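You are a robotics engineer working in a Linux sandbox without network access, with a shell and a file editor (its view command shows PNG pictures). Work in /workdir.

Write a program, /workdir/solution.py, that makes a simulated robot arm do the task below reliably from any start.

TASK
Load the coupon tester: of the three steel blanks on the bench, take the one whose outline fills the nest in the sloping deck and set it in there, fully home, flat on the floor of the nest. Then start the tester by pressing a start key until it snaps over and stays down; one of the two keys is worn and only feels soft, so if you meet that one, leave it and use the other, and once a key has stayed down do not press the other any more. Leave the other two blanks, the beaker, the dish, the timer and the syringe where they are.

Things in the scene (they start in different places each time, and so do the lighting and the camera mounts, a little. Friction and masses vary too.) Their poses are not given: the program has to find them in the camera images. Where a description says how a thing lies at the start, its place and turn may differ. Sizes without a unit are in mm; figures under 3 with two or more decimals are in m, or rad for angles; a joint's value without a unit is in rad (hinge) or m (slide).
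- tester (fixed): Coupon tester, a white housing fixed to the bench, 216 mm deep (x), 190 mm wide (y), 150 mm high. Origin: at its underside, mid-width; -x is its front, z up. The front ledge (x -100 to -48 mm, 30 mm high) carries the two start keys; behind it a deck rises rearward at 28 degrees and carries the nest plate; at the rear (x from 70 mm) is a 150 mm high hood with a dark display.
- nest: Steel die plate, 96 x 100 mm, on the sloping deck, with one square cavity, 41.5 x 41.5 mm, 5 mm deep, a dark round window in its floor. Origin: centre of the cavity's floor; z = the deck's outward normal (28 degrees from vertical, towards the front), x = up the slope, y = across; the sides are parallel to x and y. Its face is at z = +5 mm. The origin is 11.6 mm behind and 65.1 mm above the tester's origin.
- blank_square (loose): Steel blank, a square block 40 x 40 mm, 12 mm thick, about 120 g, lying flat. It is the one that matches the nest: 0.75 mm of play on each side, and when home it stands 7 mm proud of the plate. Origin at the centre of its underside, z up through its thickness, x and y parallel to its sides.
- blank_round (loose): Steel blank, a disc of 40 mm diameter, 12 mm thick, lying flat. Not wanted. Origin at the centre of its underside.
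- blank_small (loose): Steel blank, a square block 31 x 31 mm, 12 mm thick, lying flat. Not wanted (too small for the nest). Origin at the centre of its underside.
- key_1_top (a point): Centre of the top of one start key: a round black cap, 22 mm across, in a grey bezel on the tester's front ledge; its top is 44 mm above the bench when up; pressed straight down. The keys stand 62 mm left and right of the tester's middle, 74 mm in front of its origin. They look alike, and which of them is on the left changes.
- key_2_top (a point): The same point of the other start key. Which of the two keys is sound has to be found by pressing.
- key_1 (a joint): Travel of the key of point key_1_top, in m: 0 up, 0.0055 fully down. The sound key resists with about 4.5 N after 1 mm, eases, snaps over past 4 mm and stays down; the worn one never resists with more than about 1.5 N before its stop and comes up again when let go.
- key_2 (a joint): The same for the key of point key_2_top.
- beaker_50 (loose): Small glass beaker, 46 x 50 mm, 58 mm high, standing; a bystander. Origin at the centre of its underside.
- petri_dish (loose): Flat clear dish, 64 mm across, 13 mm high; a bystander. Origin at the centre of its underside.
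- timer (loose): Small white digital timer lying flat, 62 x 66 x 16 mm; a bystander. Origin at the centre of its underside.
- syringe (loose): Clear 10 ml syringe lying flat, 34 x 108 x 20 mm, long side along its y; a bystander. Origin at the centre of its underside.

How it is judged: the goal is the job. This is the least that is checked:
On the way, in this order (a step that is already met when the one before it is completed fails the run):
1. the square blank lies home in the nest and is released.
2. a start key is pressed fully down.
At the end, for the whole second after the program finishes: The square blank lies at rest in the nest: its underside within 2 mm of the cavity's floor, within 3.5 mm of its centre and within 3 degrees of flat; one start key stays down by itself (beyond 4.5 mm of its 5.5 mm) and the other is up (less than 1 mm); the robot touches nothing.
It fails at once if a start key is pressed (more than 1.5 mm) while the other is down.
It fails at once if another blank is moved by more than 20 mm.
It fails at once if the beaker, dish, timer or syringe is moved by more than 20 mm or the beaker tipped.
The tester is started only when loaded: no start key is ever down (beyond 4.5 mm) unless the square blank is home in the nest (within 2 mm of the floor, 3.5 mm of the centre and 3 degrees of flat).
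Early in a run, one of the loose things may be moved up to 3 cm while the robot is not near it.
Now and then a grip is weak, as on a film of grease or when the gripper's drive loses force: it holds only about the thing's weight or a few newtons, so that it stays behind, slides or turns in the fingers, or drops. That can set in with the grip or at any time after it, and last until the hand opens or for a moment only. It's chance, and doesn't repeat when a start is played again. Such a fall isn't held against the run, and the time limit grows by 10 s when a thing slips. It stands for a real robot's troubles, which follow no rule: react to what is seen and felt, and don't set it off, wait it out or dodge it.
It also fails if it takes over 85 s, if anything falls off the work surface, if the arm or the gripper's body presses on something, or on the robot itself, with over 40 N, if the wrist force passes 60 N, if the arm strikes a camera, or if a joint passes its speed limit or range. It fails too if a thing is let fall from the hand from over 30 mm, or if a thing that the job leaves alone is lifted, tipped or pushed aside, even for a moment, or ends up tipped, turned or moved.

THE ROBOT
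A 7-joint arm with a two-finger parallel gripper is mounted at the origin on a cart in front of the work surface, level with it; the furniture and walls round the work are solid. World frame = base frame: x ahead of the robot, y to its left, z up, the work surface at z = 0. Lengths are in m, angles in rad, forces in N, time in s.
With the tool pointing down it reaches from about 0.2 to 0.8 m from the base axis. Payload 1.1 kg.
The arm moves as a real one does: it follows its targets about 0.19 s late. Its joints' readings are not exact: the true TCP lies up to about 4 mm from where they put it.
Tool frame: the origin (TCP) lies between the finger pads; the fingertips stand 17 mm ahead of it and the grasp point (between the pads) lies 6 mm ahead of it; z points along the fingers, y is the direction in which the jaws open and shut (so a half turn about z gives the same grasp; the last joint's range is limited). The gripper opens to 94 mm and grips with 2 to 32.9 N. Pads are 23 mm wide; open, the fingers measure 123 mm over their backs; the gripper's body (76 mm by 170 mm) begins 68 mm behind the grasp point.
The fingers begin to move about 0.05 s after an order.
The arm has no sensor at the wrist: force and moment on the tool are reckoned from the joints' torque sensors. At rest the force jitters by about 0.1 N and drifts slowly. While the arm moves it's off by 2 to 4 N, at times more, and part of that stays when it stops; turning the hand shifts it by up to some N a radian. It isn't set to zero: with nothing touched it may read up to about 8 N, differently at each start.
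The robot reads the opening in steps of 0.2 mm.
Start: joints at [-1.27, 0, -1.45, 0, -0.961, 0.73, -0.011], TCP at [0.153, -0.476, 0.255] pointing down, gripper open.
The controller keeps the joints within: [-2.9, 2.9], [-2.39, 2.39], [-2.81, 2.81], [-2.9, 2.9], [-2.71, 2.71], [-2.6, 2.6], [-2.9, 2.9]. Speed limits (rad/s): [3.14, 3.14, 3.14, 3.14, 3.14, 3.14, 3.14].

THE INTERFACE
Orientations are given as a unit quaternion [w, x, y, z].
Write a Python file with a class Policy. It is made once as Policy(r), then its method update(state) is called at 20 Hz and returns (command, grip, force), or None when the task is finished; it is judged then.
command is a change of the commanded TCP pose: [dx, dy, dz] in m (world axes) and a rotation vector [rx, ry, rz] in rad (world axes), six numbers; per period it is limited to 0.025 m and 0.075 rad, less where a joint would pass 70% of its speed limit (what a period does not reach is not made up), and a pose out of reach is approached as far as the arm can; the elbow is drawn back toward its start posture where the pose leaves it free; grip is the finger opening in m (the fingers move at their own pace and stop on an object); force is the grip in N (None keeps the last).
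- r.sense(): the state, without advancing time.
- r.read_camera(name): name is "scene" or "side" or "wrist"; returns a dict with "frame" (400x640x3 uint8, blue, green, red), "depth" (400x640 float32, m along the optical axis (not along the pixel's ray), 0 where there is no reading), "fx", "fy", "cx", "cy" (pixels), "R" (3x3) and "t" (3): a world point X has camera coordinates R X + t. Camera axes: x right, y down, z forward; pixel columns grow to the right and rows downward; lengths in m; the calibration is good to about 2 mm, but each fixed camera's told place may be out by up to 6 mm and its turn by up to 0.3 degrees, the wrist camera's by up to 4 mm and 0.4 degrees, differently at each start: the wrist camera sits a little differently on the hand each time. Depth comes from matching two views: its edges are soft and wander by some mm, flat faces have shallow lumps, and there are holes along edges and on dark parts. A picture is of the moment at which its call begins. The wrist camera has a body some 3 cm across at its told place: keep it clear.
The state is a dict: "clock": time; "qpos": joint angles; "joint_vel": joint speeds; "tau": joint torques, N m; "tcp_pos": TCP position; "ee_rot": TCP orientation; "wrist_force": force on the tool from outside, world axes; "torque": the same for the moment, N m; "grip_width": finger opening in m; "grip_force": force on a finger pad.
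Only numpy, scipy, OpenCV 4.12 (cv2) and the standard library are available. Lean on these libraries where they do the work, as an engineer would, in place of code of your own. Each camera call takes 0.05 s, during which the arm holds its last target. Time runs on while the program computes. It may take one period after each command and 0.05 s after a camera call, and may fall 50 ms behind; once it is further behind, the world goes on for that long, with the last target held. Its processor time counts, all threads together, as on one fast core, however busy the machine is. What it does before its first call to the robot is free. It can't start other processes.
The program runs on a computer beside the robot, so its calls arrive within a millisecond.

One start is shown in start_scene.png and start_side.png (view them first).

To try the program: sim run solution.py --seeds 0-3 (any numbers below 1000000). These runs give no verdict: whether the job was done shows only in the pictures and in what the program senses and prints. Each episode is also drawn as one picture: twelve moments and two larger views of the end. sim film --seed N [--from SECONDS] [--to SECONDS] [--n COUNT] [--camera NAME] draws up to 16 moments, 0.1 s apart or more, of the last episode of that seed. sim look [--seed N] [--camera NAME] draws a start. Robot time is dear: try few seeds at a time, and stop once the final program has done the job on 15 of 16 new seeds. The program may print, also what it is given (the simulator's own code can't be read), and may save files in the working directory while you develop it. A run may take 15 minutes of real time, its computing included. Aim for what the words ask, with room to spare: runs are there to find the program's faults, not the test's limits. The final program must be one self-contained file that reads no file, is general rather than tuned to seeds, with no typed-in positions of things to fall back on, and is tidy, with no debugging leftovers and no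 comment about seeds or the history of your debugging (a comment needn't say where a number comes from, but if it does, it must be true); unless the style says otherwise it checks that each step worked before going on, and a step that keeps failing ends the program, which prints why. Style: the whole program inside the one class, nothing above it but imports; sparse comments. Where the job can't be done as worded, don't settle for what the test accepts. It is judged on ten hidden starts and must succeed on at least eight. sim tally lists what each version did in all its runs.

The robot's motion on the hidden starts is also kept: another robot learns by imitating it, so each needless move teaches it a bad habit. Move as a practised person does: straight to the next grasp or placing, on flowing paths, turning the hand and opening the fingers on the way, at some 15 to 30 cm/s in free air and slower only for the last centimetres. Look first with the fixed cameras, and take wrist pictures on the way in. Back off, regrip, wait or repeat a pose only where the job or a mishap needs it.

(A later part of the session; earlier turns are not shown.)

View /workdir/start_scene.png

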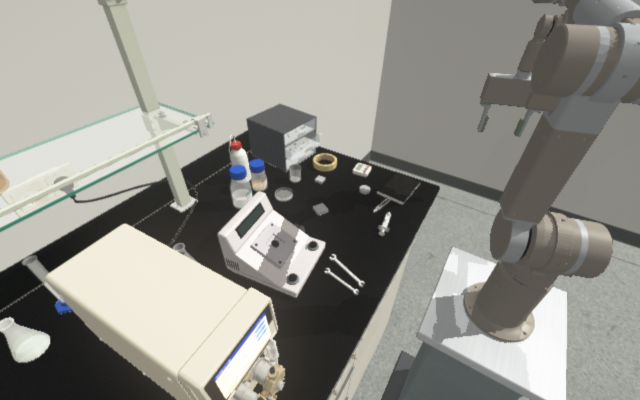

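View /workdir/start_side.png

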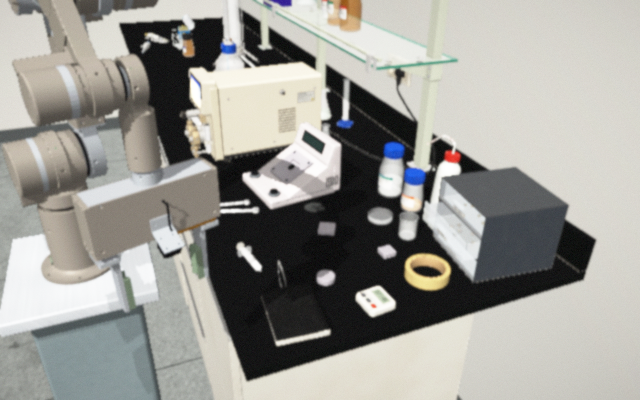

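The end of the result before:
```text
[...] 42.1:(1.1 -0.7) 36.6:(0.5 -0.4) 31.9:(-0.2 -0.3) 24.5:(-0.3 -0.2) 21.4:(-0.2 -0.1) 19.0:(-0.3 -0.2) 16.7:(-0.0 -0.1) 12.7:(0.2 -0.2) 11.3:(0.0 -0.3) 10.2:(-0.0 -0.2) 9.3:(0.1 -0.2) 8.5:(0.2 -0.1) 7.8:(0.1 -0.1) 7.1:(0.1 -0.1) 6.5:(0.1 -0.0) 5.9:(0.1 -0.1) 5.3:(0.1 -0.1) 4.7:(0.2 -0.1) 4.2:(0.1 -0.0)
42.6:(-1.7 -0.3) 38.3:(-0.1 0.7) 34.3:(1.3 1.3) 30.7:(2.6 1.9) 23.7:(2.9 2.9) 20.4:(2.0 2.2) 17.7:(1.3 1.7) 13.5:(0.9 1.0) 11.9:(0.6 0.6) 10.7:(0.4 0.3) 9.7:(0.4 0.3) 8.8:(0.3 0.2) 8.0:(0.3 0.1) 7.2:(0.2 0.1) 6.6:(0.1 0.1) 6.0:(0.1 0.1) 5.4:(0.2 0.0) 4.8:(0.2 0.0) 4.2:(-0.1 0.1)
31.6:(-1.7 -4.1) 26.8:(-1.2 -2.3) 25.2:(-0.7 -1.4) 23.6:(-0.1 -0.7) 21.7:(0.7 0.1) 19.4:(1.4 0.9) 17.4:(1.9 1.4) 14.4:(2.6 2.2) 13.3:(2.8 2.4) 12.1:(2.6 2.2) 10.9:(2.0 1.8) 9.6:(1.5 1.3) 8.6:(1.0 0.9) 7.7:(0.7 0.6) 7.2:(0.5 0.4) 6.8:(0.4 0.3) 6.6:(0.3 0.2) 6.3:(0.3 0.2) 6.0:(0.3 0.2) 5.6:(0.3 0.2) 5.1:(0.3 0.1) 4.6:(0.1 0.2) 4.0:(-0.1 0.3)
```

```bash
cd /workdir && wc solution.py && cat -n solution.py | sed -n 1,420p
```

```bash
cd /workdir && cat -n solution.py | sed -n '421,$p'
```

View /workdir/pics/film_26_16.png

```text
  856  5198 45619 solution.py
     1	import cv2
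     2	import numpy as np
     3	from scipy.interpolate import BPoly
     4	from scipy.ndimage import map_coordinates
     5	from scipy.optimize import least_squares
     6	from scipy.spatial.transform import Rotation
     7	from scipy.special import expit
     8	
     9	
    10	class Policy:
    11	    """Sets the square blank in the tester's nest and presses the sound start key.
    12	
    13	    Poses are 4x4 matrices. Blank and nest frames have z out of their faces and x
    14	    towards the wrist camera. Each step is a generator that yields once a period.
    15	    """
    16	
    17	    SIDE, THICK, CAVITY = 0.040, 0.012, 0.005
    18	    SLOPE = np.radians(28)
    19	    NEST = (0.0116, 0.0, 0.0651)
    20	    KEYS = ((-0.074, -0.062, 0.044), (-0.074, 0.062, 0.044))
    21	    PROFILE = ((-0.100, -0.048, 0.068, 0.089, 0.116), (0.030, 0.030, 0.092, 0.150, 0.150))
    22	    BOLT = (0.039, 0.041, 0.006)
    23	    # Mid-point of the top edge of the hand's bracket, for a wrist camera at its told place.
    24	    BRACKET = (-0.0193, 0.0101, 0.0586)
    25	    TIP = 0.017
    26	    # The fingertips stay 1 mm clear of the nest plate when the blank is home.
    27	    GRASP_HEIGHT = TIP + CAVITY + 0.001
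    28	    WIDE, NARROW, SQUEEZE, GENTLE = 0.056, 0.048, 30.0, 8.0
    29	    SPEED, TURN_RATE, ACCEL, BRAKE = 0.25, 1.3, 0.7, 0.3
    30	    # Bound on a joint's turn per metre of hand travel, and the most it is asked to turn in a period.
    31	    JOINT_GEAR, JOINT_STEP = 3.5, 0.09
    32	    # At the start the arm hangs this far from its commanded place.
    33	    SAG = (0.0, 0.00045, -0.00075)
    34	    # A joint that turns back sticks, and the hand strays by millimetres. Coming in on this
    35	    # slant (nest frame) keeps the elbow and the base turning one way as far as the rim.
    36	    SLANT = np.array([0.45, -0.2, 1.0])
    37	    ENTRY = (-0.0002, -0.00012)
    38	
    39	    def __init__(self, r):
    40	        cv2.setNumThreads(0)
    41	        self.r = r
    42	        self.rng = np.random.default_rng(0)
    43	        self.state = r.sense()
    44	        self.target = self.nudged(self.hand(), np.negative(self.SAG))
    45	        self.sent, self.sent_at = self.target.copy(), self.state["clock"]
    46	        self.grip = self.state["grip_width"]
    47	        self.last_picture = 0.0
    48	        self.steps = self.job()
    49	
    50	    def update(self, state):
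    51	        self.state = state
    52	        try:
    53	            next(self.steps)
    54	        except StopIteration:
    55	            return None
    56	        except RuntimeError as why:
    57	            print("Stopped:", why)
    58	            return None
    59	        move, turn = self.target[:3, 3] - self.sent[:3, 3], self.rotvec(self.target, self.sent)
    60	        length, angle = np.linalg.norm(move), np.linalg.norm(turn)
    61	        excess = max(1.0, length / 0.0245, angle / 0.074, (self.JOINT_GEAR * length + angle) / self.JOINT_STEP)
    62	        move, turn = move / excess, turn / excess
    63	        self.sent, self.sent_at = self.nudged(self.sent, move, turn), self.state["clock"]
    64	        return np.r_[move, turn], self.grip, self.GENTLE if self.grip > 0 else self.SQUEEZE
    65	
    66	    # ---- The job
    67	
    68	    def job(self):
    69	        self.survey()
    70	        for _ in range(5):
    71	            if self.is_home(self.blank) or ((yield from self.pick()) and (yield from self.load())):
    72	                if (yield from self.to_first_key()):
    73	                    yield from self.start_tester()
    74	                    return
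    75	            yield from self.find_again()
    76	        raise RuntimeError("the blank was not in the nest after five tries")
    77	
    78	    def pick(self):
    79	        self.blank_seen, self.free_force = False, self.state["wrist_force"]
    80	        self.goal, self.opening = self.best_grasp()
    81	        self.grip = self.opening
    82	        for _ in range(3):
    83	            pull = np.clip(0.6 * (self.target[2, 3] - self.goal[2, 3] - 0.035), 0.01, 0.14)
    84	            if (yield from self.travel(arrive=(0.035, pull), watch=self.watch_blank)):
    85	                break
    86	            if not self.blank_seen:
    87	                return False
    88	        else:
    89	            return False
    90	        if not (yield from self.settle()) and self.state["grip_force"] < 1.0:
    91	            self.resync(self.target, self.hand())
    92	            yield from self.settle()
    93	        self.grip = 0.0
    94	        for _ in range(12):
    95	            yield
    96	            if self.state["grip_force"] > 0.5 * self.SQUEEZE:
    97	                break
    98	        self.held = self.pose(self.into(self.hand(), self.blank[:3, 3]) * (1, 0, 1), pitch=np.pi)
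    99	        self.taken_at = self.target.copy()
   100	        self.sideways, self.skews, self.doubts = [], [], 0
   101	        return abs(self.state["grip_width"] - self.SIDE) < 0.003
   102	
   103	    def load(self):
   104	        self.nest_seen = False
   105	        self.posture = self.nest @ np.linalg.inv(self.held)
   106	        leave, arrive = (0.015, 0.10), (0.015, 0.07)
   107	        for aim in 0.0007 * np.array([(0, 0), (0, 0), (0, 0), (-1, 0), (0, 1), (0, -1), (1, 0)]):
   108	            self.goal = self.on_slant(0.025, aim)
   109	            if not (yield from self.travel(leave, arrive, lambda: self.watch_carry(aim), 0.07,
   110	                                           self.nest[:3, :3] @ self.SLANT)):
   111	                break
   112	            before_rim = yield from self.lower(aim)
   113	            if self.dropped():
   114	                break
   115	            self.look_at_load()
   116	            if self.doubts:
   117	                break
   118	            if self.corner_heights(self.hand() @ self.held).max() < self.CAVITY - 0.0015:
   119	                yield from self.let_go(self.NARROW)
   120	                return True
   121	            print("The blank missed the cavity; aiming again.")
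   122	            if before_rim is not None:
   123	                self.resync(*before_rim)
   124	            leave, arrive = (0.006, 0.02), (0.03, 0.005)
   125	        if not self.dropped():
   126	            print("The blank sits badly in the fingers; setting it down.")
   127	            yield from self.put_back()
   128	        return False
   129	
   130	    def lower(self, aim):
   131	        """Lowers the blank down the slant to the rim, then straight on until it is stopped.
   132	
   133	        Returns where the hand should have been and where it was just above the rim.
   134	        """
   135	        normal = self.nest[:3, 2]
   136	        height = self.in_nest(self.target @ self.held)[2]
   137	        forces, targets, pictures, before_rim = [], [], [0.016, 0.03], None
   138	        patience, overrun = 24, 20
   139	        while overrun and not self.dropped():
   140	            at = self.in_nest(self.hand() @ self.held)
   141	            if pictures and self.CAVITY + 0.002 < at[2] < pictures[-1]:
   142	                pictures.pop()
   143	                self.look_at_load()
   144	                if self.doubts:
   145	                    return None
   146	            if not (self.nest_seen or pictures):
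   147	                raise RuntimeError("the wrist camera cannot find the nest")
   148	            floor = max(self.CAVITY + 0.0003 - self.tip_height(), 0.0)
   149	            forces.append(self.state["wrist_force"] @ normal)
   150	            push = forces[-1] - np.median(forces[-14:])
   151	            if at[2] < floor + 0.0002 or (at[2] < 0.009 and push > (4.5 if at[2] > 0.004 else 7.0)):
   152	                break
   153	            targets.append(self.target)
   154	            speed = np.clip(3.5 * (height - self.CAVITY), 0.011, 0.07)
   155	            if at[2] > self.CAVITY + 0.0004 and len(targets) > 5:
   156	                before_rim = targets[-5], self.hand()
   157	                astray = np.abs(at - self.in_nest(self.on_slant(at[2], aim) @ self.held)).max()
   158	                if astray > 0.0006 and height < self.CAVITY + 0.002 and patience:
   159	                    speed, patience = 0.003 * (height > self.CAVITY + 0.0008), patience - 1
   160	                    if astray > 0.001 and not patience:
   161	                        return before_rim
   162	            if height < floor - 0.0003:
   163	                speed, overrun = 0.002, overrun - 1
   164	            height -= speed * self.elapsed()
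   165	            self.target = self.on_slant(height, aim)
   166	            yield
   167	        self.ease(normal)
   168	        yield
   169	        return before_rim
   170	
   171	    def let_go(self, opening):
   172	        self.grip = opening
   173	        for _ in range(8):
   174	            if self.state["grip_force"] < 1.0:
   175	                return
   176	            yield
   177	
   178	    def to_first_key(self):
   179	        """Heads for the first key, checking on the way that the blank has stayed home."""
   180	        self.home = True if self.is_home(self.blank) else None
   181	        self.goal = self.over_key(0, 0.005)
   182	        yield from self.travel((0.012, 0.06), (0.01, 0.04), self.watch_retreat, 0.02)
   183	        return bool(self.home)
   184	
   185	    def put_back(self):
   186	        """Sets the blank down where it was taken."""
   187	        level, up = self.taken_at, -self.taken_at[:3, 2]
   188	        self.goal = self.nudged(level, 0.02 * up)
   189	        if (yield from self.travel((0.012, 0.04), (0.02, 0.08), self.dropped, 0.02)):
   190	            forces = []
   191	            while not self.dropped() and (self.target[:3, 3] - level[:3, 3]) @ up > 0:
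   192	                forces.append(self.state["wrist_force"] @ up)
   193	                if len(forces) > 5 and forces[-1] - np.median(forces) > 5.0:
   194	                    self.ease(up)
   195	                    break
   196	                self.target = self.nudged(self.target, -0.018 * self.elapsed() * up)
   197	                yield
   198	            yield from self.settle()
   199	
   200	    def find_again(self):
   201	        """Looks for the blank below the hand, then with the fixed cameras, then round the tester."""
   202	        print("Looking for the blank again.")
   203	        back = 0.03 if self.state["tcp_pos"][2] > 0.06 else 0.0
   204	        yield from self.let_go(self.opening)
   205	        here, tester = self.target, self.tester()
   206	        below = self.pose((*here[:2, 3], max(here[2, 3], 0.12)), np.arctan2(-here[1, 0], -here[0, 0]))
   207	        below = below @ self.pose((-back, 0, 0))
   208	        if np.abs(self.into(tester, here[:3, 3])[:2]).max() < 0.11:
   209	            below = tester @ self.pose((-0.125, 0, 0.17))
   210	        lookouts = [below, None] + [tester @ self.pose((x, y, 0.2))
   211	                                    for x, y in ((-0.24, 0.03), (-0.24, -0.15), (-0.08, -0.2))]
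   212	        for lookout in lookouts:
   213	            if lookout is None:
   214	                found = self.square_on_bench([self.fixed_view(name) for name in ("scene", "side")])
   215	                if found is None:
   216	                    continue
   217	                lookout = self.pose((*found[:2, 3], 0.15), np.arctan2(found[1, 3], found[0, 3]))
   218	            self.goal = lookout @ self.pose(pitch=np.pi)
   219	            yield from self.travel(leave=(0.02, 0.02))
   220	            yield from self.settle(0.008)
   221	            view = self.wrist_view()
   222	            squares = self.squares(view)
   223	            if squares:
   224	                self.blank = squares[0]
   225	                self.refresh_obstacles(view)
   226	                return
   227	        raise RuntimeError("the square blank is not to be seen lying on a face")
   228	
   229	    def start_tester(self):
   230	        key = 0
   231	        for _ in range(4):
   232	            snapped = yield from self.press(key)
   233	            self.key_down = None
   234	            if snapped:
   235	                self.goal = self.over_key(key, 0.04)
   236	                yield from self.travel(watch=lambda: self.read_key(key))
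   237	                yield from self.settle(0.008)
   238	                self.read_key(key)
   239	            else:
   240	                self.goal = self.over_key(1 - key, 0.005)
   241	                yield from self.travel((0.012, 0.03), (0.008, 0.03), lambda: self.read_key(key) or self.key_down, 0.02)
   242	            stays_down = snapped if self.key_down is None else self.key_down
   243	            if stays_down:
   244	                print("The tester is loaded and started.")
   245	                return
   246	            if snapped:
   247	                self.goal = self.over_key(key, 0.005)
   248	                yield from self.travel(end_speed=0.02)
   249	            else:
   250	                key = 1 - key
   251	        raise RuntimeError("neither start key stays down")
   252	
   253	    def press(self, key):
   254	        """Pushes a key to its stop with the shut fingers; tells whether it was felt to snap."""
   255	        top = self.over_key(key, 0.0)[2, 3]
   256	        wrist, peak, snapped = [], 0.0, False
   257	        while self.target[2, 3] > top - 0.013:
   258	            wrist.append(self.state["wrist_force"][2])
   259	            # Each of the two shut fingers bears half of the push.
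   260	            push = 2 * self.state["grip_force"]
   261	            peak = max(peak, push)
   262	            snapped = snapped or (peak > 2.8 and push < 0.4 * peak)
   263	            if push > (2.5 if snapped else 6.5) or wrist[-1] - np.median(wrist) > 11.0:
   264	                break
   265	            speed = 0.02 if self.target[2, 3] > top + 0.001 else 0.009
   266	            self.target = self.nudged(self.target, (0, 0, -speed * self.elapsed()))
   267	            yield
   268	        self.ease(np.array([0.0, 0.0, 1.0]))
   269	        return snapped
   270	
   271	    # ---- Watching on the way; a true result breaks off the move
   272	
   273	    def watch_blank(self):
   274	        away = np.linalg.norm(self.state["tcp_pos"] - self.goal[:3, 3])
   275	        if away > 0.06:
   276	            self.free_force = self.state["wrist_force"]
   277	        elif self.state["grip_force"] > 4.0 or np.linalg.norm(self.state["wrist_force"] - self.free_force) > 14.0:
   278	            self.ease(-self.target[:3, 2])
   279	            self.blank_seen = False
   280	        if away < 0.06 and not self.blank_seen:
   281	            return True
   282	        if not 0.04 < away < 0.27 or not self.picture_due(0.25):
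   283	            return False
   284	        view = self.wrist_view()
   285	        near = [s for s in self.squares(view) if np.linalg.norm(s[:3, 3] - self.blank[:3, 3]) < 0.06]
   286	        if near:
   287	            self.blank, self.blank_seen = near[0], True
   288	            self.refresh_obstacles(view)
   289	            before = self.goal
   290	            self.goal, self.opening = self.best_grasp(before)
   291	            self.grip = self.opening
   292	            return np.linalg.norm(self.rotvec(self.goal, before)) > 0.9
   293	        if self.blank_seen and away < 0.1:
   294	            self.blank_seen = self.top_face(view, self.blank, 0.004) is not None
   295	        return False
   296	
   297	    def watch_carry(self, aim):
   298	        if self.picture_due(0.35) and not self.dropped():
   299	            self.look_at_load()
   300	            self.goal = self.on_slant(0.025, aim)
   301	        return self.dropped() or self.doubts > 1
   302	
   303	    def watch_retreat(self):
   304	        clear = self.in_nest(self.hand())[2] - self.TIP - self.THICK
   305	        if clear > 0.004:
   306	            self.grip = 0.0
   307	        if self.home is None and clear > 0.02 and self.picture_due(0.15):
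   308	            face = self.top_face(self.wrist_view(), self.nest, 0.014)
   309	            if face is not None:
   310	                self.home = self.is_home(face)
   311	        return self.home is not None and not self.home
   312	
   313	    def read_key(self, key):
   314	        clear = self.state["tcp_pos"][2] - self.over_key(key, 0.0)[2, 3]
   315	        if self.key_down is None and clear > 0.010 and self.picture_due(0.15):
   316	            view = self.wrist_view()
   317	            points = self.into(self.tester() @ self.pose(self.KEYS[key]), view["points"][view["valid"]])
   318	            points = points[np.abs(points).max(axis=1) < 0.025]
   319	            radius = np.hypot(points[:, 0], points[:, 1])
   320	            cap = points[(radius < 0.007) & (points[:, 2] < 0.005), 2]
   321	            ledge = points[(radius > 0.019) & (radius < 0.024), 2]
   322	            if min(len(cap), len(ledge)) > 30:
   323	                self.key_down = np.median(cap) - np.median(ledge) < 0.011
   324	
   325	    def look_at_load(self):
   326	        view = self.wrist_view()
   327	        held = self.blank_in_hand(view)
   328	        if held is not None and self.fit_to_load(held):
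   329	            self.held, self.doubts = held, 0
   330	        else:
   331	            self.doubts += 1
   332	        first_sight = not self.nest_seen
   333	        if np.linalg.norm(view["hand"][:3, 3] - self.nest[:3, 3]) < 0.17:
   334	            nest = self.measure_nest(view)
   335	            if nest is not None:
   336	                self.nest, self.nest_seen = nest, True
   337	        # Chasing small tilts would make joints turn back; a spin needs the last joint only.
   338	        turn = self.rotvec(self.nest @ np.linalg.inv(self.held), self.posture)
   339	        spin = turn @ self.posture[:3, 2] * self.posture[:3, 2]
   340	        follow_tilt = first_sight or np.linalg.norm(turn - spin) > np.radians(1.5)
   341	        self.posture = self.nudged(self.posture, 0.0, turn if follow_tilt else spin)
   342	
   343	    def dropped(self):
   344	        return self.state["grip_width"] < self.SIDE - 0.005
   345	
   346	    def tip_height(self, held=None):
   347	        """How far the fingertips are above the held blank's underside."""
   348	        tips = np.array([[-0.008, 0, self.TIP], [0.008, 0, self.TIP]])
   349	        return self.into(self.held if held is None else held, tips)[:, 2].min()
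   350	
   351	    def fit_to_load(self, held):
   352	        return (held[2, 2] < -np.cos(np.radians(10)) and abs(held[0, 3]) < 0.013
   353	                and 0.0035 < self.tip_height(held) < self.THICK - 0.002)
   354	
   355	    # ---- Motion
   356	
   357	    def travel(self, leave=(0.0, 0.0), arrive=(0.0, 0.0), watch=None, end_speed=0.01, way_in=None):
   358	        """Flows to self.goal, which may shift meanwhile; false if the watch broke the move off."""
   359	        planned, start = self.goal.copy(), self.target.copy()
   360	        along, path, turned, turn = self.route(leave, arrive, -planned[:3, 2] if way_in is None else way_in)
   361	        turning = np.linalg.norm(turn) * np.gradient(turned, along) + 1e-9
   362	        limit = np.minimum(self.TURN_RATE / turning, 17 * self.JOINT_STEP / (self.JOINT_GEAR + turning)).clip(max=self.SPEED)
   363	        shift, done, speed = np.zeros(6), 0.0, 0.0
   364	        while done < along[-1]:
   365	            if watch is not None and watch():
   366	                return False
   367	            dt, left = self.elapsed(), along[-1] - done
   368	            braking = np.sqrt(end_speed ** 2 + 2 * self.BRAKE * max(left - speed * dt, 0))
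   369	            speed = min(speed + self.ACCEL * dt, braking, np.interp(done + np.array([0, speed * dt]), along, limit).min())
   370	            step = min(speed * dt, left)
   371	            done = along[-1] if step == left else done + step
   372	            wanted = np.r_[self.goal[:3, 3] - planned[:3, 3], self.rotvec(self.goal, planned)]
   373	            shift += (wanted - shift) * max(dt / 0.25, step / left)
   374	            place = np.array([np.interp(done, along, axis) for axis in path.T])
   375	            on_path = self.nudged(start, place - start[:3, 3], turn * np.interp(done, along, turned))
   376	            self.target = self.nudged(on_path, shift[:3], shift[3:])
   377	            yield
   378	        return True
   379	
   380	    def route(self, leave, arrive, way_in):
   381	        """A Bezier arch between two straight ends, as high as it takes to clear what stands between.
   382	
   383	        `leave` and `arrive` give each end's straight length and the arch's pull along it.
   384	        """
   385	        start, goal = self.target, self.goal
   386	        turn, way_out = self.rotvec(goal, start), -start[:3, 2]
   387	        first, last = start[:3, 3] + leave[0] * way_out, goal[:3, 3] + arrive[0] * way_in
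   388	        enough = min(0.012, *(self.clearance(end, self.WIDE, solid=True) - 0.002 for end in (start, goal)))
   389	        routes = []
   390	        for extra in (0.0, 0.04, 0.08, 0.12, 0.16):
   391	            out, back = way_out * (leave[1] + extra), way_in * (arrive[1] + 0.6 * extra)
   392	            knots = np.array([first, first + out, last + back, last + 0.4 * back, last])
   393	            path = np.vstack([start[:3, 3], BPoly(knots[:, None], [0, 1])(np.linspace(0, 1, 80)), goal[:3, 3]])
   394	            along = np.r_[0, np.cumsum(np.linalg.norm(np.diff(path, axis=0), axis=1) + 1e-7)]
   395	            share = np.clip((along - along[1]) / (0.83 * (along[-2] - along[1])), 0, 1)
   396	            turned = share * share * (3 - 2 * share)
   397	            spare = min(self.clearance(self.nudged(start, path[i] - path[0], turn * turned[i]), self.WIDE, solid=True)
   398	                        - (0.012 if 0.06 < along[i] < along[-1] - 0.06 else enough) for i in range(4, 78, 6))
   399	            routes.append((spare, along, path, turned))
   400	            if spare > 0:
   401	                break
   402	        return *max(routes, key=lambda route: route[0])[1:], turn
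   403	
   404	    def on_slant(self, height, aim):
   405	        """The hand's pose that holds the blank's underside this high on its way into the nest."""
   406	        beside = self.SLANT[:2] * max(height - self.CAVITY, 0) + self.ENTRY
   407	        place = self.nest @ np.r_[aim + beside, height, 1.0]
   408	        return self.nudged(self.posture, (place - (self.posture @ self.held)[:, 3])[:3])
   409	
   410	    def settle(self, within=0.0008):
   411	        for _ in range(24):
   412	            error = np.abs(self.into(self.target, self.state["tcp_pos"]))
   413	            if error[2] < within and error.max() < 2.5 * within:
   414	                return True
   415	            yield
   416	        return False
   417	
   418	    def resync(self, expected, reached):
   419	        """Books a lasting gap between target and hand as commands that were not carried out."""
   420	        move, turn = reached[:3, 3] - expected[:3, 3], self.rotvec(reached, expected)
```

```text
   421	        self.sent = self.nudged(self.sent, move - self.clip(move, 0.0004), turn - self.clip(turn, 0.005))
   422	
   423	    def ease(self, normal):
   424	        """Takes back what the command has run ahead of a stopped hand."""
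   425	        ahead = (self.state["tcp_pos"] - self.target[:3, 3]) @ normal
   426	        self.target = self.nudged(self.target, max(ahead, 0) * normal)
   427	
   428	    def elapsed(self):
   429	        self.state = self.r.sense()
   430	        return float(np.clip(self.state["clock"] - self.sent_at, 0.05, 0.1))
   431	
   432	    def best_grasp(self, chosen=None):
   433	        """The grasp and opening that leave the hand room and take the least turning."""
   434	        at_nest = self.nest @ self.pose(pitch=np.pi)
   435	        options = []
   436	        for quarter in range(4):
   437	            centred = self.blank @ self.pose((0, 0, self.GRASP_HEIGHT), quarter * np.pi / 2, np.pi)
   438	            turns = [np.linalg.norm(self.rotvec(centred, other)) for other in (self.target, at_nest)]
   439	            kept = chosen is not None and np.linalg.norm(self.rotvec(centred, chosen)) < 0.75
   440	            effort = np.hypot(0.6 * turns[0], turns[1]) + 10 * (turns[1] > 2.4) - 0.7 * kept
   441	            options += [(effort + off_centre + tight, centred @ self.pose((x, 0, 0)), opening)
   442	                        for x, off_centre in ((0, 0), (0.006, 0.3), (-0.004, 0.5))
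   443	                        for opening, tight in ((self.WIDE, 0), (self.NARROW, 0.4))]
   444	        # At lift-off the hand first strays a little towards the base.
   445	        lurch = -self.clip(self.blank[:3, 3] * (1, 1, 0), 0.005)
   446	        least, best = np.inf, None
   447	        for cost, grasp, opening in sorted(options, key=lambda option: option[0]):
   448	            if cost < least:
   449	                room = min(self.clearance(grasp, opening), self.clearance(self.nudged(grasp, lurch), opening) + 0.002)
   450	                cost += 6 * max(1 - room / 0.008, 0) ** 2 + 0.8 * max(1 - room / 0.025, 0)
   451	                if cost < least:
   452	                    least, best = cost, (grasp, opening)
   453	        return best
   454	
   455	    def clearance(self, hand, opening, solid=False):
   456	        """Room round the fingers, the body and the camera; room below them counts treble."""
   457	        points = self.obstacles[(np.abs(self.obstacles[:, 0] - hand[0, 3]) < 0.14)
   458	                                & (np.abs(self.obstacles[:, 1] - hand[1, 3]) < 0.14)]
   459	        if len(points) < 3:
   460	            return 1.0
   461	        x, y, z = self.into(hand, points).T
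   462	        boxes = [(np.abs(x) - 0.0115, np.abs(np.abs(y) - opening / 2 - 0.0075) - 0.0075, z - self.TIP),
   463	                 (np.abs(x) - 0.038, np.abs(y) - 0.085, z + 0.062),
   464	                 (np.abs(x + 0.04) - 0.018, np.abs(y) - 0.02, z + 0.075),
   465	                 (np.abs(x + 0.07) - 0.032, np.abs(y + 0.019) - 0.021, z + 0.115)]
   466	        if solid:
   467	            boxes.append((np.abs(x) - self.SIDE / 2, np.abs(y) - self.SIDE / 2, z - self.GRASP_HEIGHT))
   468	        room = np.min([np.maximum(np.maximum(a, b), 3 * below) for a, b, below in boxes], axis=0)
   469	        return np.partition(room, 2)[2]
   470	
   471	    def without_blank(self, points, margin):
   472	        local = self.into(self.blank, points)
   473	        return points[(np.abs(local[:, :2]).max(axis=1) > self.SIDE / 2 + margin) | (local[:, 2] > 0.02)]
   474	
   475	    # ---- Fixed cameras
   476	
   477	    def survey(self):
   478	        views = [self.fixed_view(name) for name in ("scene", "side")]
   479	        self.calibrate_wrist()
   480	        points = np.vstack([view["points"][view["steady"]] for view in views])
   481	        self.nest = self.find_tester(points) @ self.pose(self.NEST, pitch=-self.SLOPE)
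   482	        self.blank = self.square_on_bench(views)
   483	        if self.blank is None:
   484	            raise RuntimeError("the fixed cameras show no 40 mm square blank")
   485	        self.obstacles = self.without_blank(self.thinned(points, 0.008, 0.007), 0.014)
   486	
   487	    def fixed_view(self, name):
   488	        """A picture with its points, their heights taken from the bench as this camera sees it."""
   489	        view = self.with_points(self.r.read_camera(name))
   490	        points = view["points"][::3, ::3][view["valid"][::3, ::3]]
   491	        points = points[self.in_reach(points) & (np.abs(points[:, 2]) < 0.018)]
   492	        terms = np.c_[points[:, :2], np.ones(len(points))]
   493	        inside = np.abs(points[:, 2] - np.median(points[:, 2])) < 0.006
   494	        for _ in range(3):
   495	            view["bench"] = np.linalg.lstsq(terms[inside], points[inside, 2], rcond=None)[0]
   496	            inside = np.abs(terms @ view["bench"] - points[:, 2]) < 0.003
   497	        view["points"][..., 2] -= view["points"][..., :2] @ view["bench"][:2] + view["bench"][2]
   498	        return view
   499	
   500	    def find_tester(self, points):
   501	        """Matches the tester's height profile against a height map of the bench."""
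   502	        cell, corner = 0.01, np.array([0.15, -0.65])
   503	        points = points[self.in_reach(points) & (points[:, 2] > 0.02) & (points[:, 2] < 0.25)]
   504	        heights = np.zeros((85, 130), np.float32)
   505	        np.maximum.at(heights, tuple(np.round((points[:, :2] - corner) / cell).astype(int).T), points[:, 2])
   506	        gx, gy = np.mgrid[-16:17, -16:17] * cell
   507	        matches = []
   508	        for yaw in np.radians(np.arange(-50, 51, 5)):
   509	            x, y = gx * np.cos(yaw) + gy * np.sin(yaw), gy * np.cos(yaw) - gx * np.sin(yaw)
   510	            model = np.interp(x + cell / 2, *self.PROFILE, left=0) * (np.abs(y) < 0.1)
   511	            mask = (np.abs(y) < 0.125) & (x > -0.125) & (x < 0.1)
   512	            misfit = cv2.matchTemplate(heights, model.astype(np.float32), cv2.TM_SQDIFF, mask=mask.astype(np.float32))
   513	            least, _, (j, i), _ = cv2.minMaxLoc(misfit)
   514	            matches.append((least / mask.sum(), yaw, corner + (np.array([i, j]) + 16) * cell))
   515	        least, yaw, place = min(matches, key=lambda match: match[0])
   516	        if least > 0.035 ** 2:
   517	            raise RuntimeError("the fixed cameras do not show the tester")
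   518	        tester = self.pose((*place, 0), yaw)
   519	        x, y, z = self.into(tester, points).T
   520	        top = (np.abs(y) < 0.085) & (x > -0.045) & (x < 0.09) & ((np.abs(y) > 0.06) | (x > 0.066))
   521	        fit = least_squares(lambda q: z[top] - np.interp(x[top] - q[0] + q[1] * y[top], *self.PROFILE),
   522	                            [0, 0], loss="soft_l1", f_scale=0.002, max_nfev=10)
   523	        tester = tester @ self.pose((fit.x[0], 0, 0), fit.x[1])
   524	        x, y, z = self.into(tester, points).T
   525	        deck = (np.abs(y) < 0.12) & (np.abs(x + 0.02) < 0.075) & (np.abs(z - np.interp(x, *self.PROFILE)) < 0.004)
   526	        return tester @ self.pose((0, np.percentile(y[deck], [1.5, 98.5]).mean(), 0))
   527	
   528	    def square_on_bench(self, views):
   529	        """The bright blob, as high as a blank, that the 40 mm square explains best."""
   530	        best, found = 0.85, None
   531	        for view in views:
   532	            grey, height = view["grey"], view["points"][..., 2]
   533	            dark = np.median(grey[view["valid"] & (np.abs(height) < 0.003) & self.in_reach(view["points"])])
   534	            count, labels, stats, _ = cv2.connectedComponentsWithStats((grey > dark + 22).astype(np.uint8))
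   535	            for label in range(1, count):
   536	                left, upper, wide, tall, area = stats[label]
   537	                if not 30 < area < 2000:
   538	                    continue
   539	                box = np.s_[max(upper - 3, 0):upper + tall + 3, max(left - 3, 0):left + wide + 3]
   540	                blob = labels[box] == label
   541	                points = view["points"][box][blob & view["valid"][box]]
   542	                if len(points) < 8 or not 0.004 < np.percentile(points[:, 2], 75) < 0.017:
   543	                    continue
   544	                around = (cv2.dilate(blob.astype(np.uint8), np.ones((7, 7))) > 0) & (blob | (labels[box] == 0))
   545	                bench = points[:, :2].mean(axis=0) @ view["bench"][:2] + view["bench"][2]
   546	                rays, eye = view["rays"][box][around], view["eye"]
   547	                cuts = np.array([(eye + rays * (bench + z - eye[2]) / rays[:, 2:])[:, :2] @ [1, 1j]
   548	                                 for z in np.linspace(self.THICK, 0, 4)])
   549	                inner = cuts[1][blob[around]]
   550	                centre = inner.mean()
   551	                if not 0.012 < np.std(inner) < 0.028 or not self.in_reach(np.array([centre.real, centre.imag])):
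   552	                    continue
   553	                blur = 0.55 * np.linalg.norm(eye - [centre.real, centre.imag, 0]) / view["fx"]
   554	                fits = [self.fit_outline(cuts, grey[box][around], blur, centre, half, is_round)
   555	                        for half, is_round in ((0.02, False), (0.02, True), (0.0155, False))]
   556	                (x, y, yaw), misfit = fits[0]
   557	                ratio = misfit / min(fits[1][1], fits[2][1])
   558	                if misfit < 0.13 and ratio < best:
   559	                    best, found = ratio, self.pose((x, y, 0), yaw)
   560	            if best < 0.55:
   561	                break
   562	        return found
   563	
   564	    @staticmethod
   565	    def fit_outline(cuts, grey, blur, centre, half, is_round):
   566	        """Fits a blurred prism to pixels whose rays cut the planes from its top to its foot at `cuts`."""
   567	        def misfit(q):
   568	            local = (cuts - complex(q[0], q[1])) * np.exp(-1j * q[2])
   569	            outside = (np.abs(local) if is_round else np.maximum(np.abs(local.real), np.abs(local.imag))) - half
   570	            top, whole = expit(-outside[0] / blur), expit(-outside.min(axis=0) / blur)
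   571	            parts = np.c_[1 - whole, top, whole - top]
   572	            bench, face, flank = np.linalg.solve(parts.T @ parts + 1e-6 * np.eye(3), parts.T @ grey)
   573	            flank = np.clip(flank, bench + 0.15 * (face - bench), 1.5 * face)
   574	            return (parts @ [bench, face, flank] - grey) / max(face - bench, 5)
   575	
   576	        start = min(([centre.real, centre.imag, yaw] for yaw in np.arange(6) * np.pi / 12),
   577	                    key=lambda q: np.sum(misfit(q) ** 2))
   578	        fit = least_squares(misfit, start, x_scale=[0.002, 0.002, 0.1], method="lm", max_nfev=8)
   579	        return fit.x, np.sqrt(np.mean(fit.fun ** 2))
   580	
   581	    def thinned(self, points, floor, cell):
   582	        """One point a cell of what stands on the bench."""
   583	        points = points[(points[:, 2] > floor) & (points[:, 2] < 0.3) & self.in_reach(points)]
   584	        cells = np.round(points / cell).astype(np.int64) @ [1 << 20, 1 << 10, 1]
   585	        return points[np.unique(cells, return_index=True)[1]]
   586	
   587	    # ---- Wrist camera
   588	
   589	    def calibrate_wrist(self):
   590	        """Finds how the camera sits on the hand from where it sees the hand's own bracket."""
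   591	        view = self.r.read_camera("wrist")
   592	        told = np.eye(4)
   593	        told[:3, :3], told[:3, 3] = view["R"], view["t"]
   594	        self.mount = told @ self.hand()
   595	        near = ((view["depth"] > 0.03) & (view["depth"] < 0.069)).astype(np.uint8)
   596	        near[345:] = 0
   597	        count, labels, stats, _ = cv2.connectedComponentsWithStats(cv2.morphologyEx(near, cv2.MORPH_OPEN, np.ones((3, 3))))
   598	        if count < 2:
   599	            raise RuntimeError("the wrist camera does not see the hand")
   600	        points = (self.pixel_rays(view) * view["depth"][..., None])[labels == 1 + np.argmax(stats[1:, 4])]
   601	        edge = np.percentile(points[:, 1], 1)
   602	        points = points[points[:, 1] < edge + 0.01]
   603	        self.mount_error = np.array([np.percentile(points[:, 0], [1, 99]).mean(), edge,
   604	                                     np.median(points[:, 2])]) - self.BRACKET
   605	
   606	    def wrist_view(self):
   607	        view = self.r.read_camera("wrist")
   608	        self.last_picture = self.state["clock"]
   609	        told = np.eye(4)
   610	        told[:3, :3], told[:3, 3] = view["R"], view["t"]
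   611	        return self.with_points(dict(view, t=view["t"] + self.mount_error, hand=np.linalg.inv(told) @ self.mount))
   612	
   613	    def refresh_obstacles(self, view):
   614	        """Replaces what was known near the blank by what the wrist camera sees there now."""
   615	        points = view["points"][::2, ::2][view["steady"][::2, ::2]]
   616	        points = points[np.abs(points[:, :2] - self.blank[:2, 3]).max(axis=1) < 0.12]
   617	        x, y, z = self.into(view["hand"], points).T
   618	        fingers = (np.abs(x) < 0.025) & (np.abs(y) < 0.07) & (z < self.TIP + 0.012)
   619	        points = points[~fingers & (z > -0.045)]
   620	        old = self.obstacles
   621	        seen = map_coordinates(cv2.dilate(view["depth"], np.ones((3, 3))), self.project(view, old).T[::-1], order=0)
   622	        replaced = ((np.abs(old[:, :2] - self.blank[:2, 3]).max(axis=1) < 0.12)
   623	                    & (seen > (old - view["eye"]) @ view["R"][2] - 0.004))
   624	        self.obstacles = self.without_blank(np.vstack([self.thinned(points, 0.0045, 0.0025), old[~replaced]]), 0.007)
   625	
   626	    def picture_due(self, interval):
   627	        return self.state["clock"] - self.last_picture >= interval
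   628	
   629	    def squares(self, view):
   630	        """Poses of the flat 40 mm square faces in full view, on the bench or on the tester."""
   631	        depth, weight = view["depth"], view["valid"].astype(np.float32)
   632	        fine, coarse = (cv2.GaussianBlur(depth, (0, 0), s) / (cv2.GaussianBlur(weight, (0, 0), s) + 1e-6)
   633	                        for s in (1.2, 2.4))
   634	        flat = ((np.abs(fine - coarse) < 0.0005) & (fine > 0.17)).astype(np.uint8)
   635	        count, labels, stats, _ = cv2.connectedComponentsWithStats(cv2.morphologyEx(flat, cv2.MORPH_OPEN, np.ones((5, 5))))
   636	        found = []
   637	        for label in np.flatnonzero((stats[:, 4] > 120) & (stats[:, 4] < 6000)):
   638	            left, upper, wide, tall, area = stats[label]
   639	            if min(left, upper, depth.shape[1] - left - wide, depth.shape[0] - upper - tall) < 10:
   640	                continue
   641	            box = np.s_[upper - 10:upper + tall + 10, left - 10:left + wide + 10]
   642	            patch, valid, points = labels[box] == label, view["valid"][box], view["points"][box]
   643	            core = points[patch & valid]
   644	            if len(core) < 100 or not 0.007 < core[:, 2].mean() < 0.11 or np.ptp(core, axis=0).max() > 0.06:
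   645	                continue
   646	            face = self.laid_on(self.pose(core.mean(axis=0)), core)
   647	            local = self.into(face, points)
   648	            on_face = (valid & (local[..., 2] > -0.003) & (local[..., 2] < 0.003)).astype(np.uint8)
   649	            pieces = cv2.connectedComponents(cv2.morphologyEx(on_face, cv2.MORPH_OPEN, np.ones((2, 2))))[1]
   650	            top = (pieces == np.median(pieces[patch & valid])) & (on_face > 0)
   651	            hidden = (cv2.dilate(top.astype(np.uint8), np.ones((7, 7))) > 0) & valid & (depth[box] < 0.17)
   652	            if face[2, 2] < 0.7 or top.sum() < 100 or hidden.sum() > 10:
   653	                continue
   654	            outline = cv2.convexHull(local[top][:, :2].astype(np.float32))
   655	            sides = np.array(cv2.minAreaRect(outline)[1])
   656	            if np.abs(sides - self.SIDE).max() > 0.004 or cv2.contourArea(outline) < 0.87 * sides.prod():
   657	                continue
   658	            spots = local[top][:, :2] @ [1, 1j]
   659	            centre = spots.mean()
   660	            square = face @ self.pose((centre.real, centre.imag, -self.THICK), np.angle(-np.sum((spots - centre) ** 4)) / 4)
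   661	            if square[2, 2] > np.cos(np.radians(2.5)):
   662	                square = self.pose(square[:3, 3], np.arctan2(square[1, 0], square[0, 0]))
   663	            is_nest_floor = np.linalg.norm(self.in_nest(square) + [0, 0, self.THICK]) < 0.008
   664	            if not is_nest_floor:
   665	                found.append(square)
   666	        return found
   667	
   668	    def top_face(self, view, blank, band):
   669	        """The blank's pose moved on to its top face, if that lies within `band` of where it should."""
   670	        top = blank @ self.pose((0, 0, self.THICK))
   671	        grid = np.mgrid[-0.015:0.015:25j, -0.015:0.015:25j].reshape(2, -1).T
   672	        u, v = np.round(self.project(view, grid @ top[:3, :2].T + top[:3, 3])).astype(int).T
   673	        u, v = np.clip(u, 0, view["depth"].shape[1] - 1), np.clip(v, 0, view["depth"].shape[0] - 1)
   674	        points = view["points"][v, u][view["valid"][v, u]]
   675	        height = self.into(top, points)[:, 2]
   676	        points, height = points[height < 0.02], height[height < 0.02]
   677	        if len(points) < 100 or np.mean(np.abs(height) < band) < 0.8:
   678	            return None
   679	        return self.laid_on(top, points[np.abs(height) < band]) @ self.pose((0, 0, -self.THICK))
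   680	
   681	    def blank_in_hand(self, view):
   682	        """The held blank's pose in the tool frame: its top and front from depth, its sides from the picture."""
   683	        top = view["hand"] @ self.pose((0, 0, self.GRASP_HEIGHT - self.THICK), pitch=np.pi)
   684	        points = self.points_near(view, top, 0.045)
   685	        local = self.into(top, points)
   686	        between = (np.abs(local[:, 1]) < 0.016) & (np.abs(local[:, 0]) < 0.04) & (np.abs(local[:, 2]) < 0.02)
   687	        points, local = points[between], local[between]
   688	        middle = np.abs(local[:, 0]) < 0.018
   689	        if middle.sum() < 150:
   690	            return None
   691	        top = self.laid_on(top, points[middle])
   692	        local = self.into(top, points)
   693	        edge = np.percentile(local[np.abs(local[:, 2]) < 0.001, 0], 99)
   694	        front = local[(local[:, 2] < -0.0025) & (local[:, 2] > -0.006) & (np.abs(local[:, 0] - edge) < 0.003)]
   695	        half = self.SIDE / 2
   696	        top = top @ self.pose(((np.median(front[:, 0]) if len(front) > 40 else edge) - half, 0, 0))
   697	        sides = [self.edge_offset(view, top @ self.pose((0.016, y, 0), np.pi / 2), 0.0028, 0.0025) for y in (-half, half)]
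   698	        foot = [self.edge_offset(view, top @ self.pose((half, y, -self.THICK)), 0.008, 0.0012) for y in (-0.009, 0.009)]
   699	        # The pads fix the sideways place and the turn, so these are pooled over the pictures.
   700	        if abs(sides[0] - sides[1]) < 0.0005:
   701	            self.sideways.append(np.mean(sides))
   702	        if abs(foot[0] - foot[1]) < 0.001:
   703	            self.skews.append((foot[0] - foot[1]) / 0.018)
   704	        skew = np.median(self.skews or [0.0])
   705	        sideways = np.median(self.sideways or [0.0]) - 0.016 * skew
   706	        return np.linalg.inv(view["hand"]) @ top @ self.pose((0, sideways, -self.THICK), skew)
   707	
   708	    def edge_offset(self, view, frame, length, reach):
   709	        """Where along the frame's x an edge parallel to its y lies; NaN if it is too faint."""
   710	        across = np.arange(-reach - 0.0008, reach + 0.0008, 0.0001)
   711	        strip = self.rectified(view, frame, across, np.linspace(-length, length, 24))
   712	        slope = np.abs(cv2.GaussianBlur(np.gradient(strip, axis=0), (0, 0), 2.0)).mean(axis=1)
   713	        weight = np.maximum(slope - 0.6 * slope.max(), 1e-9) * (np.abs(across - across[slope.argmax()]) < 0.0008)
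   714	        return weight @ across / weight.sum() if slope.max() > 2.0 else np.nan
   715	
   716	    def measure_nest(self, view):
   717	        """The nest's pose from the plane of its plate and the plate's two upper bolts."""
   718	        nest = self.nest
   719	        for rough, reach in ((True, 0.006 if self.nest_seen else 0.024), (False, 0.002)):
   720	            bolts = [self.find_bolt(view, nest, side * self.BOLT[1], reach) for side in (-1, 1)]
   721	            if bolts[0] is None or bolts[1] is None:
   722	                return None
   723	            span, middle = bolts[1] - bolts[0], (bolts[0] + bolts[1]) / 2
   724	            if abs(np.linalg.norm(span) - 2 * self.BOLT[1]) > (0.004 if rough else 0.001):
   725	                return None
   726	            face = nest @ self.pose((*middle, self.CAVITY), np.arctan2(-span[0], span[1])) @ self.pose((-self.BOLT[0], 0, 0))
   727	            if rough:
   728	                points = self.points_near(view, face, 0.05)
   729	                local = self.into(face, points)
   730	                ring = np.abs(local[:, :2]).max(axis=1)
   731	                beside_fingers = (local[:, 0] > 0.026) | (np.abs(local[:, 1]) > 0.026) & (local[:, 0] > 0.016)
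   732	                close = self.in_nest(view["hand"])[2] < 0.045
   733	                plate = (ring > 0.026) & (ring < 0.044) & (np.abs(local[:, 2]) < 0.009) & (beside_fingers | (not close))
   734	                if plate.sum() < 300:
   735	                    return None
   736	                face = self.laid_on(face, points[plate])
   737	            nest = face @ self.pose((0, 0, -self.CAVITY))
   738	        return nest if abs(np.arccos(nest[2, 2]) - self.SLOPE) < 0.04 else None
   739	
   740	    def find_bolt(self, view, nest, y, reach):
   741	        """Where the dark socket of a bolt head lies in the nest's plane, within `reach` of its place."""
   742	        pitch, rim = 0.0003, 20
   743	        steps = np.arange(-round(reach / pitch) - rim, round(reach / pitch) + rim + 1) * pitch
   744	        image = self.rectified(view, nest @ self.pose((self.BOLT[0], y, self.BOLT[2])), steps, steps)
   745	        grid = np.mgrid[-rim:rim + 1, -rim:rim + 1] * pitch
   746	        radius = np.hypot(*grid)
   747	        model = np.interp(radius, [0.0012, 0.0024, 0.0036, 0.0048], [0, 0.5, 0.55, 1]).astype(np.float32)
   748	        _, score, _, (j, i) = cv2.minMaxLoc(cv2.matchTemplate(np.log(image + 8), model, cv2.TM_CCOEFF_NORMED))
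   749	        if score < 0.65:
   750	            return None
   751	        patch = image[i:i + 2 * rim + 1, j:j + 2 * rim + 1]
   752	        level = 0.4 * patch[radius < 0.001].mean() + 0.6 * np.median(patch[(radius > 0.0024) & (radius < 0.0034)])
   753	        weight = np.maximum(level - patch, 1e-6) * (radius < 0.003)
   754	        return np.array([self.BOLT[0] + steps[i + rim], y + steps[j + rim]]) + (grid * weight).sum(axis=(1, 2)) / weight.sum()
   755	
   756	    def laid_on(self, frame, points):
   757	        """The frame tipped, and moved along its z, on to the plane that most of the points lie in."""
   758	        local = self.into(frame, points[::max(len(points) // 2500, 1)])
   759	        terms = np.c_[local[:, :2], np.ones(len(local))]
   760	        picks = self.rng.integers(len(local), size=(40, 3))
   761	        planes = (np.linalg.pinv(terms[picks]) @ local[picks, 2:])[..., 0]
   762	        plane = planes[np.argmax((np.abs(planes @ terms.T - local[:, 2]) < 0.0008).sum(axis=1))]
   763	        for _ in range(3):
   764	            inside = np.abs(terms @ plane - local[:, 2]) < 0.001
   765	            plane = np.linalg.lstsq(terms[inside], local[inside, 2], rcond=None)[0]
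   766	        slope = np.hypot(plane[0], plane[1]) + 1e-12
   767	        tip = np.array([plane[1], -plane[0], 0]) * np.arctan(slope) / slope
   768	        return frame @ self.nudged(np.eye(4), (0, 0, plane[2]), tip)
   769	
   770	    # ---- Pictures and points
   771	
   772	    @staticmethod
   773	    def pixel_rays(view):
   774	        rays = np.ones((*view["depth"].shape, 3), np.float32)
   775	        rays[..., 0] = (np.arange(rays.shape[1]) - view["cx"]) / view["fx"]
   776	        rays[..., 1] = (np.arange(rays.shape[0])[:, None] - view["cy"]) / view["fy"]
   777	        return rays
   778	
   779	    def with_points(self, view):
   780	        depth, eye = view["depth"], -view["t"] @ view["R"]
   781	        rays = cv2.transform(self.pixel_rays(view), view["R"].T)
   782	        spread = cv2.morphologyEx(depth, cv2.MORPH_GRADIENT, np.ones((3, 3)))
   783	        return dict(view, eye=eye, rays=rays, points=rays * depth[..., None] + eye.astype(np.float32),
   784	                    valid=depth > 0, steady=(depth > 0) & (spread < 0.022),
   785	                    grey=cv2.cvtColor(view["frame"].astype(np.float32), cv2.COLOR_BGR2GRAY))
   786	
   787	    @staticmethod
   788	    def project(view, points):
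   789	        local = points @ view["R"].T + view["t"]
   790	        return (local[..., :2] / local[..., 2:] * [view["fx"], view["fy"]] + [view["cx"], view["cy"]]).astype(np.float32)
   791	
   792	    def points_near(self, view, frame, radius):
   793	        u, v = self.project(view, frame[:3, 3])
   794	        size = 1.6 * radius * view["fx"] / np.linalg.norm(frame[:3, 3] - view["eye"])
   795	        box = tuple(slice(max(int(c - size), 0), max(int(c + size), 0)) for c in (v, u))
   796	        return view["points"][box][view["valid"][box]]
   797	
   798	    def rectified(self, view, frame, xs, ys):
   799	        points = frame[:3, 3] + xs[:, None, None] * frame[:3, 0] + ys[:, None] * frame[:3, 1]
   800	        image = cv2.remap(view["grey"], self.project(view, points), None, cv2.INTER_CUBIC, borderMode=cv2.BORDER_REPLICATE)
   801	        return np.maximum(image, 0)
   802	
   803	    # ---- Frames
   804	
   805	    def hand(self):
   806	        hand = self.pose(self.state["tcp_pos"])
   807	        hand[:3, :3] = Rotation.from_quat(self.state["ee_rot"], scalar_first=True).as_matrix()
   808	        return hand
   809	
   810	    def tester(self):
   811	        tester = self.nest @ np.linalg.inv(self.pose(self.NEST, pitch=-self.SLOPE))
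   812	        return self.pose(tester[:3, 3], np.arctan2(-tester[0, 1], tester[1, 1]))
   813	
   814	    def over_key(self, key, gap):
   815	        return self.tester() @ self.pose(np.add(self.KEYS[key], (0, 0, self.TIP + gap)), pitch=np.pi)
   816	
   817	    def in_nest(self, frame):
   818	        return self.into(self.nest, frame[:3, 3])
   819	
   820	    def is_home(self, blank):
   821	        place = self.in_nest(blank)
   822	        return bool(np.hypot(*place[:2]) < 0.003 and abs(place[2]) < 0.0015
   823	                    and np.abs(self.corner_heights(blank)).max() < 0.002)
   824	
   825	    def corner_heights(self, blank):
   826	        corners = np.array([[x, y, 0] for x in (-0.5, 0.5) for y in (-0.5, 0.5)]) * self.SIDE
   827	        return self.into(self.nest, corners @ blank[:3, :3].T + blank[:3, 3])[:, 2]
   828	
   829	    @staticmethod
   830	    def in_reach(points):
   831	        return (points[..., 0] > 0.27) & (points[..., 0] < 0.9) & (np.abs(points[..., 1]) < 0.5)
   832	
   833	    @staticmethod
   834	    def pose(place=(0, 0, 0), yaw=0.0, pitch=0.0):
   835	        frame = np.eye(4)
   836	        frame[:3, :3], frame[:3, 3] = Rotation.from_euler("ZY", [yaw, pitch]).as_matrix(), place
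   837	        return frame
   838	
   839	    @staticmethod
   840	    def nudged(frame, move, turn=(0, 0, 0)):
   841	        frame = frame.copy()
   842	        frame[:3, :3] = Rotation.from_rotvec(turn).as_matrix() @ frame[:3, :3]
   843	        frame[:3, 3] += move
   844	        return frame
   845	
   846	    @staticmethod
   847	    def rotvec(to, start):
   848	        return Rotation.from_matrix(to[:3, :3] @ start[:3, :3].T).as_rotvec()
   849	
   850	    @staticmethod
   851	    def into(frame, points):
   852	        return (points - frame[:3, 3]) @ frame[:3, :3]
   853	
   854	    @staticmethod
   855	    def clip(vector, limit):
   856	        return vector * min(1.0, limit / (np.linalg.norm(vector) + 1e-12))
```

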